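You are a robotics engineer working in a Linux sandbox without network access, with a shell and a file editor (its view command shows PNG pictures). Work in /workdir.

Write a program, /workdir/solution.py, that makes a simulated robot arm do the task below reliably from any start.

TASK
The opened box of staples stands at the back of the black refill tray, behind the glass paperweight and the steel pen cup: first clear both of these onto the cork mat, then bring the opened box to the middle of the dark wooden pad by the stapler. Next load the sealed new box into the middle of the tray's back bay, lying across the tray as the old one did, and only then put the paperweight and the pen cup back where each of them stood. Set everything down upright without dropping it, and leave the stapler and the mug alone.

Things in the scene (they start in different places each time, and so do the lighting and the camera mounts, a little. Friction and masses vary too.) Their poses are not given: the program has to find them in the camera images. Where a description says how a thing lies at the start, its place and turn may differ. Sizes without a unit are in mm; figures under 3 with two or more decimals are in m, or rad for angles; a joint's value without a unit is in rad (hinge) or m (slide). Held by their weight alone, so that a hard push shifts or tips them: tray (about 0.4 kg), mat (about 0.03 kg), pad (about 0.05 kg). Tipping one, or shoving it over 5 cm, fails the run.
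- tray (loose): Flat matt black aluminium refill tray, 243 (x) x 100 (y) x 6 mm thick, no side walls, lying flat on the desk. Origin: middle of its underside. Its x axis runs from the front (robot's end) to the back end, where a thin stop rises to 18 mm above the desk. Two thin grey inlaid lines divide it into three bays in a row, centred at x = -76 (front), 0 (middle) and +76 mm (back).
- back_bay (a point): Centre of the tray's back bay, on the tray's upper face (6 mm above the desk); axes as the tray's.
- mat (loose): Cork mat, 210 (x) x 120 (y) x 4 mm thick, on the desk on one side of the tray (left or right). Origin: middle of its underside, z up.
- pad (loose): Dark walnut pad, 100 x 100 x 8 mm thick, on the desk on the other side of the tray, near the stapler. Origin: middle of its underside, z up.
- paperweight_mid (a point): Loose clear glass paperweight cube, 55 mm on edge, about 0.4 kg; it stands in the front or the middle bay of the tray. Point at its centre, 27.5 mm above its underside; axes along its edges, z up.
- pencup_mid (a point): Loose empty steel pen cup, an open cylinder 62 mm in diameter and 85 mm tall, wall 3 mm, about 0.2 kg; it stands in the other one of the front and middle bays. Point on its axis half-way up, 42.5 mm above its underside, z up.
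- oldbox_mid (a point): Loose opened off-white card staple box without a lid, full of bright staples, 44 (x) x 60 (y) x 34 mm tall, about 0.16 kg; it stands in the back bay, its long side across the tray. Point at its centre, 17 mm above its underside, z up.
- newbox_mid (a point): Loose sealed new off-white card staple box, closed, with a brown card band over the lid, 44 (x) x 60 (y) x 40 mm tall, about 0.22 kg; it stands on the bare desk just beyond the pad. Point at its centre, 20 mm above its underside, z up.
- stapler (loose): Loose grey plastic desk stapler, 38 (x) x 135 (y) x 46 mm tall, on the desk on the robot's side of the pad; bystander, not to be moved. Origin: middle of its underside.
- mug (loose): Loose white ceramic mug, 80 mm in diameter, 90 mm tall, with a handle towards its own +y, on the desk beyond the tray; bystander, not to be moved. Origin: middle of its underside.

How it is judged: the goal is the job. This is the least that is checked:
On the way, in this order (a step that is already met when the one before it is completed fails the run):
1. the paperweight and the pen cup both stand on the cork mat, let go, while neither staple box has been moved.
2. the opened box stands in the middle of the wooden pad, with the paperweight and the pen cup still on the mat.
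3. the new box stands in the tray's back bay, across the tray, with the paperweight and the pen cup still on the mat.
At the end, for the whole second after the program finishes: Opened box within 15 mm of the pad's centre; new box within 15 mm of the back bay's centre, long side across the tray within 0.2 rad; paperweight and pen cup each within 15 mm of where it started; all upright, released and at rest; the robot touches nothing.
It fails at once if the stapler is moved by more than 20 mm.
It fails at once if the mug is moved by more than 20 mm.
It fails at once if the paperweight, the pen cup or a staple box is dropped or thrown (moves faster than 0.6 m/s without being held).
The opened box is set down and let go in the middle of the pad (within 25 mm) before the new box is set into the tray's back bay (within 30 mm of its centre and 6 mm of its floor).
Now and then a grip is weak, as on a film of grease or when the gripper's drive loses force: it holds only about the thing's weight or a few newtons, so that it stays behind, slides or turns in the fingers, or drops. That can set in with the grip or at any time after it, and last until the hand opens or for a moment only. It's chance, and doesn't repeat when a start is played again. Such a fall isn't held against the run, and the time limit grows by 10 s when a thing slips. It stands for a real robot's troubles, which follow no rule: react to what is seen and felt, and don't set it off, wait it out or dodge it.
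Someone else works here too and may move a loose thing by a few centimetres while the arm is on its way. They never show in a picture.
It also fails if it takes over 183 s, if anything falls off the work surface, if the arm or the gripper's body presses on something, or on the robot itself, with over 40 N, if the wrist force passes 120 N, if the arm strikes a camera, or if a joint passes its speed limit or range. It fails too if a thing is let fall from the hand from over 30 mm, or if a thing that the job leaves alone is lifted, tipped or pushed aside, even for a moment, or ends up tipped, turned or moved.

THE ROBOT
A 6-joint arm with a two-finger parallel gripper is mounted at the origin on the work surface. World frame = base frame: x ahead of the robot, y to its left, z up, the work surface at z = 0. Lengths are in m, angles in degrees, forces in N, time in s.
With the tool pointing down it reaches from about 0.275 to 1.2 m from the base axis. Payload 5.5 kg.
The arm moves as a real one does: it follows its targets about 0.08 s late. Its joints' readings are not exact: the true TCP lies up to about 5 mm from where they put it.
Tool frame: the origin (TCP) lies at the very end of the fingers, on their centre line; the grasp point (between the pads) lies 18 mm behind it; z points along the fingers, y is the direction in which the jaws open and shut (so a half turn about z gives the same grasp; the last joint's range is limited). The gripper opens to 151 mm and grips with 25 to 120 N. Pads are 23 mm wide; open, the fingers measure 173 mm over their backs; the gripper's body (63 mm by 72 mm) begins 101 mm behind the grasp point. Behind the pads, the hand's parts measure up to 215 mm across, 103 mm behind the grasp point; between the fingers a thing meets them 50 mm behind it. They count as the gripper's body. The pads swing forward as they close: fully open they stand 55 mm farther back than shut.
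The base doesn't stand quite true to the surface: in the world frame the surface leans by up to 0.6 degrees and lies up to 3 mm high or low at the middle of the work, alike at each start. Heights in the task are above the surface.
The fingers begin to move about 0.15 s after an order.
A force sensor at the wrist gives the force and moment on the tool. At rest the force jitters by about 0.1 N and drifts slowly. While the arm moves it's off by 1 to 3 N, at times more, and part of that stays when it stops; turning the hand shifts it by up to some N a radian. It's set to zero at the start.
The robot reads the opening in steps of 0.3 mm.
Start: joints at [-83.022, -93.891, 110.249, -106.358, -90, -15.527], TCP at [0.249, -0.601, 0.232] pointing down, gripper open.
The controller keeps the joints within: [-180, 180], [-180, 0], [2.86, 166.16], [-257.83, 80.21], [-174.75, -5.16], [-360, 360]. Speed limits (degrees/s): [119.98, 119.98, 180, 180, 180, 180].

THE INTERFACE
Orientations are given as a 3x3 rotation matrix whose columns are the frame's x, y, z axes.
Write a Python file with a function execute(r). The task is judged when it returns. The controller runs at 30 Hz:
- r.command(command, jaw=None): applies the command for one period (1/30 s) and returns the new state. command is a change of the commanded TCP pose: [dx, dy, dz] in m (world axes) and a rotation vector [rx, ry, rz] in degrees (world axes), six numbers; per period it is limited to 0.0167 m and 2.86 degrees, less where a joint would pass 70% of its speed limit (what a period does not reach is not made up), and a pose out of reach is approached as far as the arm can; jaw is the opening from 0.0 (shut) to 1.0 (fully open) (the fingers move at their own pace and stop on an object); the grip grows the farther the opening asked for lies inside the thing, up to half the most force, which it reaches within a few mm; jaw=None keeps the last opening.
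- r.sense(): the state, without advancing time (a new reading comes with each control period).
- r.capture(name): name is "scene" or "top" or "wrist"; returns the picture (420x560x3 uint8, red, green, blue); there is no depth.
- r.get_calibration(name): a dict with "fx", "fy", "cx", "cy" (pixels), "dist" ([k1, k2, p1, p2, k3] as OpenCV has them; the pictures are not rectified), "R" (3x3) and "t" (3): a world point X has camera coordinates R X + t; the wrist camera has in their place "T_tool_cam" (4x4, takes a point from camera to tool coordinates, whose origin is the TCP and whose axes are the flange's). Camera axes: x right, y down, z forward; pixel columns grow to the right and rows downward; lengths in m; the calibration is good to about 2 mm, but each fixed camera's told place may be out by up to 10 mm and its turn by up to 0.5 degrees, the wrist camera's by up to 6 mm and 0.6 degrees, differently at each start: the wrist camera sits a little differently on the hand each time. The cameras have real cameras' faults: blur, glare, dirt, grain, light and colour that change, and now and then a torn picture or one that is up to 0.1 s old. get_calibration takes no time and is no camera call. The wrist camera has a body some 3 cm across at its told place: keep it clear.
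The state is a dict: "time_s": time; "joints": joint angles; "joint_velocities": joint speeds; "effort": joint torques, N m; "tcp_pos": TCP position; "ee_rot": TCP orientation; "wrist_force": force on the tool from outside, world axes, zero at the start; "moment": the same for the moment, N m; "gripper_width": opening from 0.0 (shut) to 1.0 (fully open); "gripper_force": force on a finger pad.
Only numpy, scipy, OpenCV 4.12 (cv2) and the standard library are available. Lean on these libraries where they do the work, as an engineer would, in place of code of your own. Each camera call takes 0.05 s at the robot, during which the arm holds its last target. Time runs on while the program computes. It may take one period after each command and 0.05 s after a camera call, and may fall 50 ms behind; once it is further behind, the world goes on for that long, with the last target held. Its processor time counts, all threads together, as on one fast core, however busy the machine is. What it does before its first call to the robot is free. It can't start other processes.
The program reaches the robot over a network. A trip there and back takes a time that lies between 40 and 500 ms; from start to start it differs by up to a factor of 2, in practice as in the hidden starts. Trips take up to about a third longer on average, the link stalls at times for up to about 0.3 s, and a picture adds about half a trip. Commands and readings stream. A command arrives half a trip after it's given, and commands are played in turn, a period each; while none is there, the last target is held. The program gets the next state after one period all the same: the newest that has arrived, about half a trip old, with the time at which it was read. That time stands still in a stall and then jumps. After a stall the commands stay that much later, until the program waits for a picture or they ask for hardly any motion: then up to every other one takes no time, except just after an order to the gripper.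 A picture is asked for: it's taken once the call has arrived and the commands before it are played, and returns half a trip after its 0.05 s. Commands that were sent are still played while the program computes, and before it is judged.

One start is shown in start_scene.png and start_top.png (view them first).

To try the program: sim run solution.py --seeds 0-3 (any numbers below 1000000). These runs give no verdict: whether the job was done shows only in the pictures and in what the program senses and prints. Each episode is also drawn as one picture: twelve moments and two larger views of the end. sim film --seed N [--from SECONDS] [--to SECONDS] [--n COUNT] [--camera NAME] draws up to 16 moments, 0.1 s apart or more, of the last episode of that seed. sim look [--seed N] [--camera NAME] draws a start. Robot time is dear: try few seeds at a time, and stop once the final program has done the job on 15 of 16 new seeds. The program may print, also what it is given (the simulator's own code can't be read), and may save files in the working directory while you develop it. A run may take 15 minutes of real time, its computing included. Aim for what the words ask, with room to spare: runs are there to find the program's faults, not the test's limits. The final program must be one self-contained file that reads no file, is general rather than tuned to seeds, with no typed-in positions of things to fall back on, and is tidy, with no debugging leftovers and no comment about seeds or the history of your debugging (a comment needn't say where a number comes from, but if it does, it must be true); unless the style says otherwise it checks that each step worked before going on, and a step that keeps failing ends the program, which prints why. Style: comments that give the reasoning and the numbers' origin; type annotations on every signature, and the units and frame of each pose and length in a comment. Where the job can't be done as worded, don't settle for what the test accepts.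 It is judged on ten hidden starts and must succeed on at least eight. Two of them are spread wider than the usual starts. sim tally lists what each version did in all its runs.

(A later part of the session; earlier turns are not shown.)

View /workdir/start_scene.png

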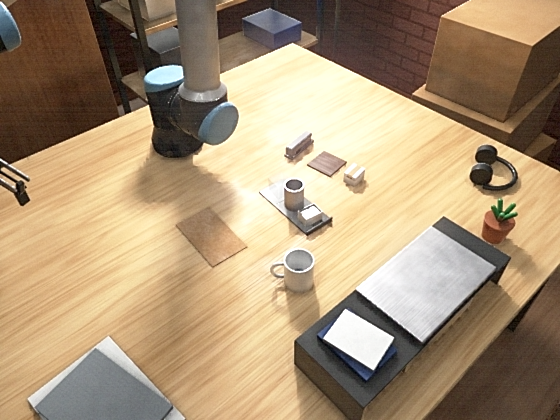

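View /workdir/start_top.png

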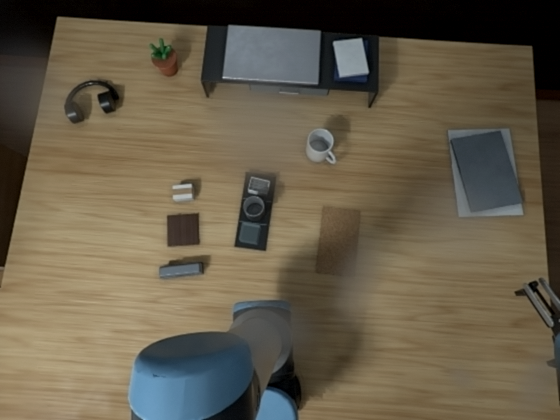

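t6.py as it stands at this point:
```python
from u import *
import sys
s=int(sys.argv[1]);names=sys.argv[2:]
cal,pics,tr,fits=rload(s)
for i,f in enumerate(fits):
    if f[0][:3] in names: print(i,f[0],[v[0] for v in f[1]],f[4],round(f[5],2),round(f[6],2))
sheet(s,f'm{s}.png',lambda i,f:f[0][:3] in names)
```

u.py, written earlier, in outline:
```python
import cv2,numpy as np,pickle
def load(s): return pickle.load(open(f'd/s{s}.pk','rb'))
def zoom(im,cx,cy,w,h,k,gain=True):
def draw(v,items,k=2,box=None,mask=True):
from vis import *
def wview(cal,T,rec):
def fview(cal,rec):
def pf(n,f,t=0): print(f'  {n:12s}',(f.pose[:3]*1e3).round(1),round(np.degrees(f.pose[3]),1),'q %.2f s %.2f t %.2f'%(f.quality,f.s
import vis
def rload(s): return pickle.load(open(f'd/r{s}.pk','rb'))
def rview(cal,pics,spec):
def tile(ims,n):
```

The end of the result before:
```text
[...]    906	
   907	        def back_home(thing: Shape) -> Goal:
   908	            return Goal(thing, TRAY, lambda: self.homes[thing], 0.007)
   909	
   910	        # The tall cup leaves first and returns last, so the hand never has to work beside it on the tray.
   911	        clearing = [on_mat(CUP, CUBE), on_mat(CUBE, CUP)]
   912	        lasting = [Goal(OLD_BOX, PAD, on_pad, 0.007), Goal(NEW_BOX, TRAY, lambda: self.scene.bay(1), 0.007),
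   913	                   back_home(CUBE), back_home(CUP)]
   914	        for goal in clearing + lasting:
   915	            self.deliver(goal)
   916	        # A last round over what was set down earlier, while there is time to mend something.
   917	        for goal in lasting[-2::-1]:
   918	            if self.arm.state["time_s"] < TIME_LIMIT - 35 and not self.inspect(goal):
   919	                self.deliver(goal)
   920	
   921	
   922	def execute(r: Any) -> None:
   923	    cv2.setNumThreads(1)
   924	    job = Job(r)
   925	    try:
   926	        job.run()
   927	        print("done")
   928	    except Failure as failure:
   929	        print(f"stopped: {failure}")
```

```bash
cd /workdir; python3 t6.py 5 pap
```

View /workdir/m5.png

```text
6 paperweight [3, 4] [ 0.5371  0.0958  0.0054 -0.116 ] 0.9 0.9
32 paperweight [12] [ 0.5352  0.0965  0.0054 -0.141 ] 0.95 0.82
35 paperweight [13] [ 0.5356  0.0969  0.0054 -0.1487] 0.86 0.95
36 paperweight [13] [ 0.5356  0.0969  0.0054 -0.1487] 0.86 0.95
39 paperweight [15] [ 0.4853  0.3031  0.0034 -0.1348] 0.92 1.0
70 paperweight [27] [ 0.4851  0.303   0.0034 -0.1314] 0.92 1.0
73 paperweight [28] [ 0.4855  0.3035  0.0034 -0.1109] 0.87 1.0
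74 paperweight [28] [ 0.4855  0.3035  0.0034 -0.1109] 0.87 1.0
75 paperweight [29] [ 0.5231  0.1937  0.0054 -0.0621] 0.77 0.82
76 paperweight [29] [ 0.5227  0.1943 -0.0006 -0.0712] 0.8 0.84
79 paperweight [30] [ 0.5227  0.1932 -0.0006 -0.0655] 0.81 1.0
82 paperweight [31] [ 0.5238  0.1934 -0.0006 -0.0995] 0.69 1.0
83 paperweight [31] [ 0.5238  0.1934 -0.0006 -0.0995] 0.69 1.0
86 paperweight [33] [ 0.5353  0.0971  0.0054 -0.1062] 0.89 0.81
99 paperweight [38] [ 0.5359  0.0969  0.0054 -0.1088] 0.9 1.0
```

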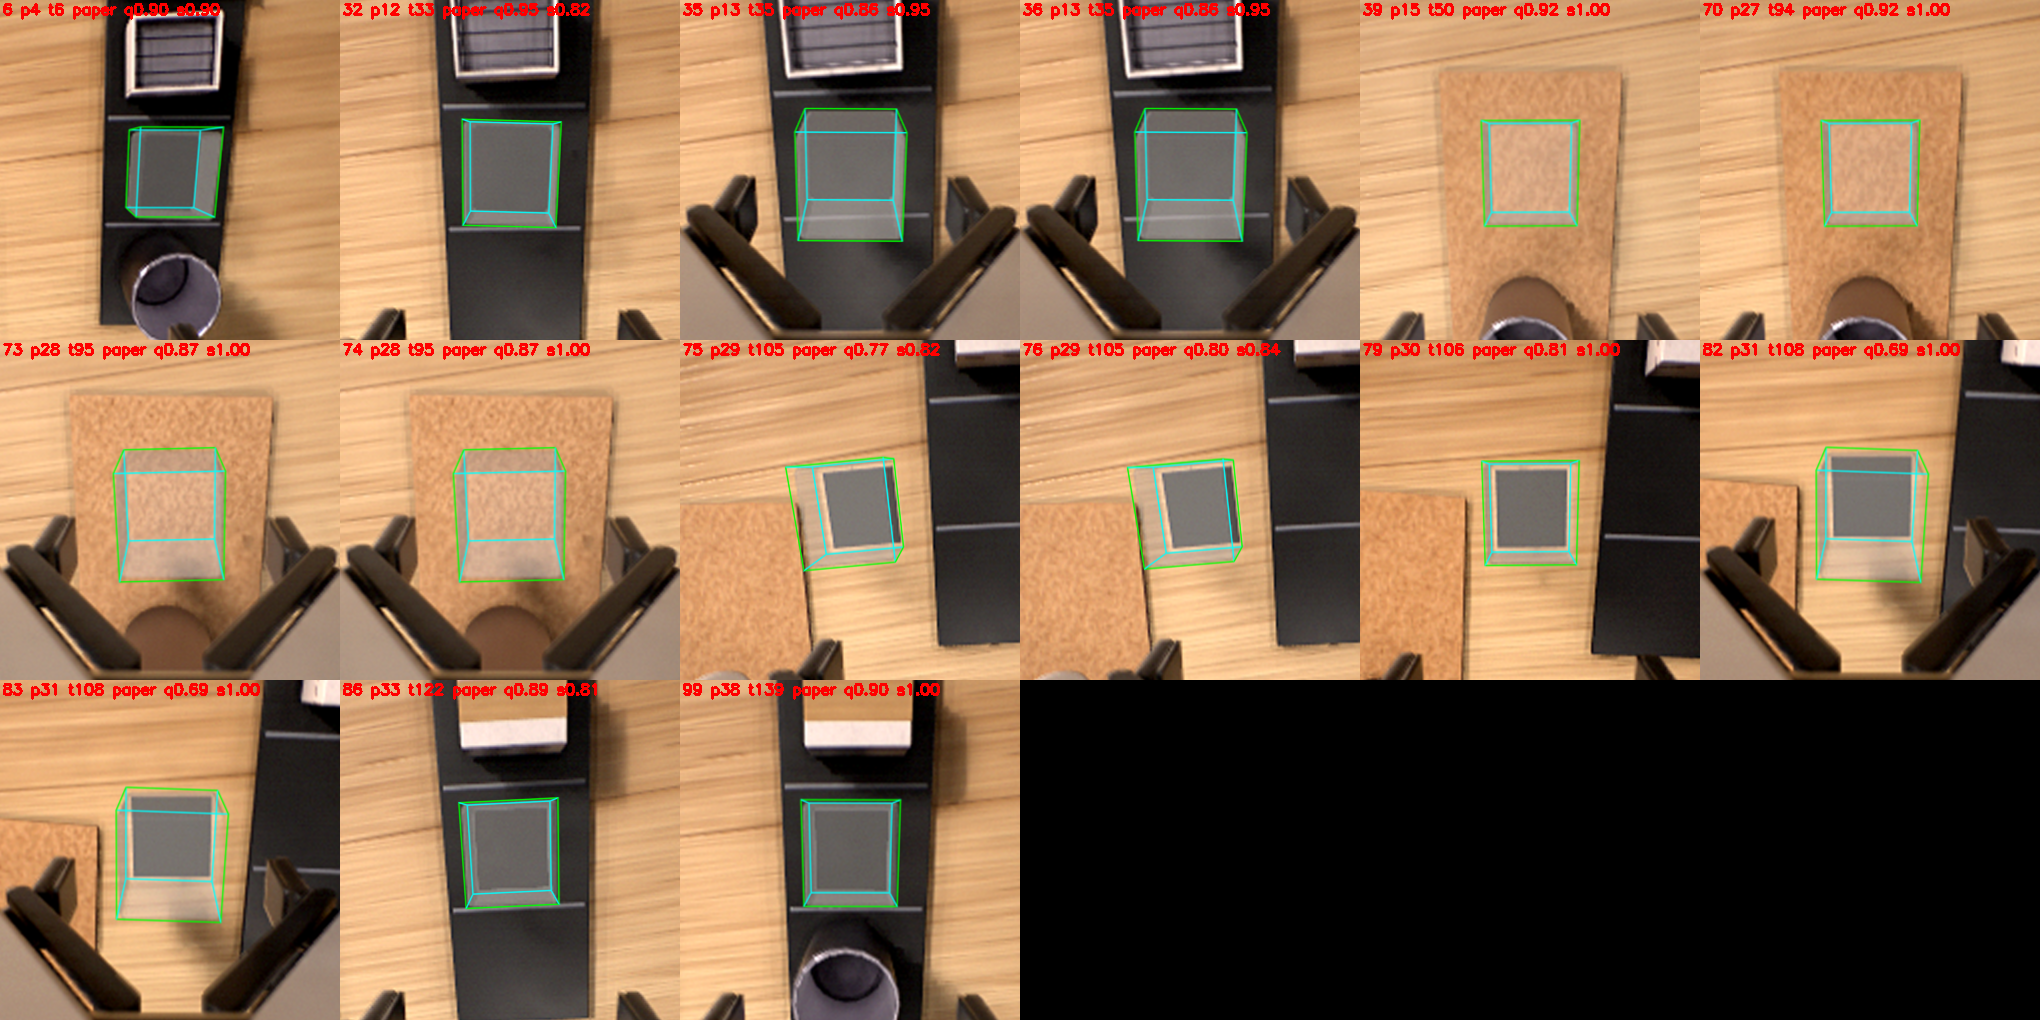

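```bash
cd /workdir; python3 -c "
from u import *
cal,pics,tr,fits=rload(5)
for c,j,s in tr[::3]:
  if 100.6<s['time_s']<105: print(round(s['time_s'],2),s['tcp_pos'],np.array(c[:3])*1e3,round(s['gripper_width']*151,1),round(s['gripper_force'],1),s['wrist_force'].round(1))
"
```

```text
100.7 [0.4952 0.2298 0.0693] [ 0.6311 -4.6238  0.0107] 53.7 63.2 [-0.5 -0.7 -4.3]
100.81 [0.4973 0.2148 0.0694] [ 0.6458 -4.6197  0.0106] 53.7 63.2 [-0.5 -0.9 -4.1]
100.9 [0.499  0.2021 0.0694] [ 0.8767 -4.5545  0.0086] 53.7 63.2 [-0.6 -0.9 -3.8]
101.0 [0.501  0.1883 0.0694] [ 1.3731 -4.4145  0.0043] 53.7 63.2 [-0.1 -0.9 -4.2]
101.1 [0.5037 0.1747 0.0694] [ 1.7786 -4.3001  0.0009] 53.7 63.2 [-0.7 -1.  -4.1]
101.2 [0.5079 0.1614 0.0695] [ 1.8782 -4.272   0.    ] 57.3 0.0 [-0.7 -0.8 -0.5]
101.29 [0.5129 0.1495 0.0697] [ 1.8782 -4.272   0.    ] 57.6 0.0 [-0.  -0.5 -0.4]
101.29 [0.5129 0.1495 0.0697] [ 1.8112 -4.1197  0.    ] 57.6 0.0 [-0.  -0.5 -0.4]
101.5 [0.5209 0.1312 0.0698] [-0.  0.  0.] 45.6 0.0 [-0.2 -1.1 -0.1]
101.6 [0.5226 0.1271 0.0697] [0.     0.     0.4773] 45.6 0.0 [-1.7  1.1 -0. ]
101.7 [0.5277 0.1156 0.0698] [0.     0.     2.2857] 45.6 0.0 [-0.6 -0.5  0.1]
101.8 [0.5313 0.1076 0.0698] [0.     0.     4.3685] 45.6 0.0 [ 0.  -1.6 -0.2]
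101.9 [0.5315 0.1067 0.0704] [0.     0.     4.5494] 45.6 0.0 [-0.6 -0.6 -0.9]
102.01 [0.5313 0.1067 0.0753] [0.     0.     2.6078] 45.6 0.0 [-0.6 -0.6 -1.6]
102.11 [0.5313 0.1067 0.0861] [0.     0.     0.6742] 45.6 0.0 [-0.3 -0.9 -0.9]
102.21 [0.5316 0.1067 0.0998] [0.     0.     0.0159] 45.6 0.0 [-0.4 -0.6  0.6]
102.3 [0.5319 0.1067 0.1094] [-0.2875  0.1336  0.    ] 45.6 0.0 [-0.6 -0.3  1.1]
102.4 [0.5319 0.1067 0.114 ] [-2.4783  1.1514  0.    ] 45.6 0.0 [-0.5 -0.3  0.2]
102.5 [0.5318 0.1067 0.1148] [-5.9861  2.7812  0.    ] 45.6 0.0 [-0.3 -0.5 -0.4]
102.6 [0.5304 0.1073 0.1147] [-7.815   3.6309  0.    ] 50.8 0.0 [ 0.7 -0.8 -0.3]
102.7 [0.5234 0.1105 0.1147] [-5.8042  2.6967  0.    ] 66.7 0.0 [ 1.5 -1.2  0.1]
102.8 [0.507  0.1182 0.1147] [-2.3229  1.0792  0.    ] 82.7 0.0 [ 1.  -1.4  0.2]
102.91 [0.4832 0.1293 0.1147] [-0.2515  0.1168  0.    ] 99.1 0.0 [-1.2 -0.  -0.4]
103.0 [0.4671 0.1367 0.1146] [0. 0. 0.] 100.1 0.0 [-1.9  0.2 -0.2]
103.1 [0.4587 0.1407 0.1147] [0. 0. 0.] 100.1 0.0 [-1.9  0.4  0. ]
103.2 [0.4569 0.1415 0.1147] [0. 0. 0.] 100.1 0.0 [-0.8 -0.1 -0.1]
103.27 [0.4567 0.1415 0.1147] [0. 0. 0.] 100.1 0.0 [-0.8 -0.5 -0. ]
103.39 [0.4568 0.1415 0.1147] [0. 0. 0.] 100.1 0.0 [-0.6 -0.4 -0.1]
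103.51 [0.4568 0.1415 0.1147] [0. 0. 0.] 100.1 0.0 [-0.6 -0.3 -0.1]
103.6 [0.4568 0.1415 0.1147] [0. 0. 0.] 100.1 0.0 [-0.6 -0.3 -0.1]
103.7 [0.4568 0.1415 0.1147] [0. 0. 0.] 100.1 0.0 [-0.6 -0.3 -0.1]
103.8 [0.4568 0.1415 0.1147] [0. 0. 0.] 100.1 0.0 [-0.6 -0.1 -0.3]
103.9 [0.4568 0.1415 0.1147] [0. 0. 0.] 100.1 0.0 [-0.6 -0.4 -0.1]
103.99 [0.4568 0.1415 0.1147] [0. 0. 0.] 100.1 0.0 [-0.4 -0.4 -0.2]
104.1 [0.4568 0.1415 0.1147] [0. 0. 0.] 100.1 0.0 [-0.6 -0.4 -0.1]
104.2 [0.4568 0.1415 0.1147] [0. 0. 0.] 100.1 0.0 [-0.4 -0.5 -0.1]
104.3 [0.4568 0.1415 0.1147] [0. 0. 0.] 100.1 0.0 [-0.6 -0.4 -0.1]
104.4 [0.4568 0.1415 0.1147] [0. 0. 0.] 100.1 0.0 [-0.6 -0.3 -0.2]
104.94 [0.4568 0.1415 0.1147] [ 0.0012  0.066  -0.0004] 100.1 0.0 [-0.5 -0.3 -0.1]
```

```bash
cd /workdir; python3 -c "
from u import *
for s in (5,6,8,9,23,29):
  cal,pics,tr,fits=rload(s);n=0;out=[]
  C=np.cumsum([c[:3] for c,j,st in tr],0)+pics[0][2]['tcp_pos']
  for i,(c,j,st) in enumerate(tr):
    n=n+1 if not np.any(c) else 0
    if n==40: out.append((round(st['time_s'],1),((st['tcp_pos']-C[i])*1e3).round(2)))
  print(s,out,'end',((st['tcp_pos']-C[-1])*1e3).round(2),np.degrees(st['ee_rot'][:2,2]))
"
```

```text
5 [(39.0, array([-0.35,  0.05, -0.3 ])), (49.3, array([-0.01, -0.  ,  0.  ])), (99.6, array([-0.35, -0.09, -0.31])), (104.3, array([-0.01,  0.  ,  0.  ])), (112.1, array([-0.36, -0.01, -0.31])), (121.3, array([-0.01,  0.  ,  0.  ]))] end [0.1  0.05 0.03] [ 0.0025 -0.0073]
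6 [(16.8, array([-0.22, -0.06, -0.23])), (25.6, array([-0.,  0., -0.])), (36.4, array([-0.32, -0.11, -0.3 ])), (45.1, array([-0., -0., -0.])), (95.2, array([-0.33, -0.11, -0.3 ])), (106.3, array([-0.01,  0.  ,  0.  ]))] end [0.07 0.1  0.02] [-0.0012 -0.0032]
8 [(15.9, array([-0.22, -0.02, -0.21])), (24.5, array([-0.,  0., -0.])), (32.2, array([-0.23, -0.02, -0.22])), (40.0, array([-0.,  0., -0.])), (48.2, array([-0.4 ,  0.15, -0.36])), (58.9, array([-0.01, -0.  , -0.  ])), (86.6, array([-0.27,  0.07, -0.23])), (95.1, array([-0.01,  0.  ,  0.  ])), (103.4, array([-0.44, -0.06, -0.37])), (113.5, array([-0.01,  0.  ,  0.  ]))] end [0.13 0.23 0.02] [-0.0023 -0.0027]
9 [(32.1, array([-0.4 ,  0.26, -0.41])), (44.0, array([-0.01,  0.  ,  0.  ])), (86.6, array([-0.48,  0.02, -0.4 ])), (97.5, array([-0.01,  0.01,  0.  ]))] end [0.1  0.1  0.01] [-0.0023 -0.002 ]
23 [(31.9, array([-0.38,  0.06, -0.33])), (43.9, array([-0.01,  0.  ,  0.  ])), (73.2, array([-0.24,  0.04, -0.22])), (82.4, array([-0.02,  0.  ,  0.  ])), (91.3, array([-0.32,  0.24, -0.33])), (104.1, array([-0.02,  0.  ,  0.  ]))] end [-0.05 -0.02  0.01] [-0.0006  0.0019]
29 [(34.3, array([-0.37,  0.06, -0.32])), (47.5, array([-0.01,  0.01,  0.  ])), (100.2, array([-0.29,  0.25, -0.31])), (112.4, array([-0.02,  0.01,  0.  ]))] end [ 0.05 -0.19  0.01] [-0.0001  0.0034]
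```

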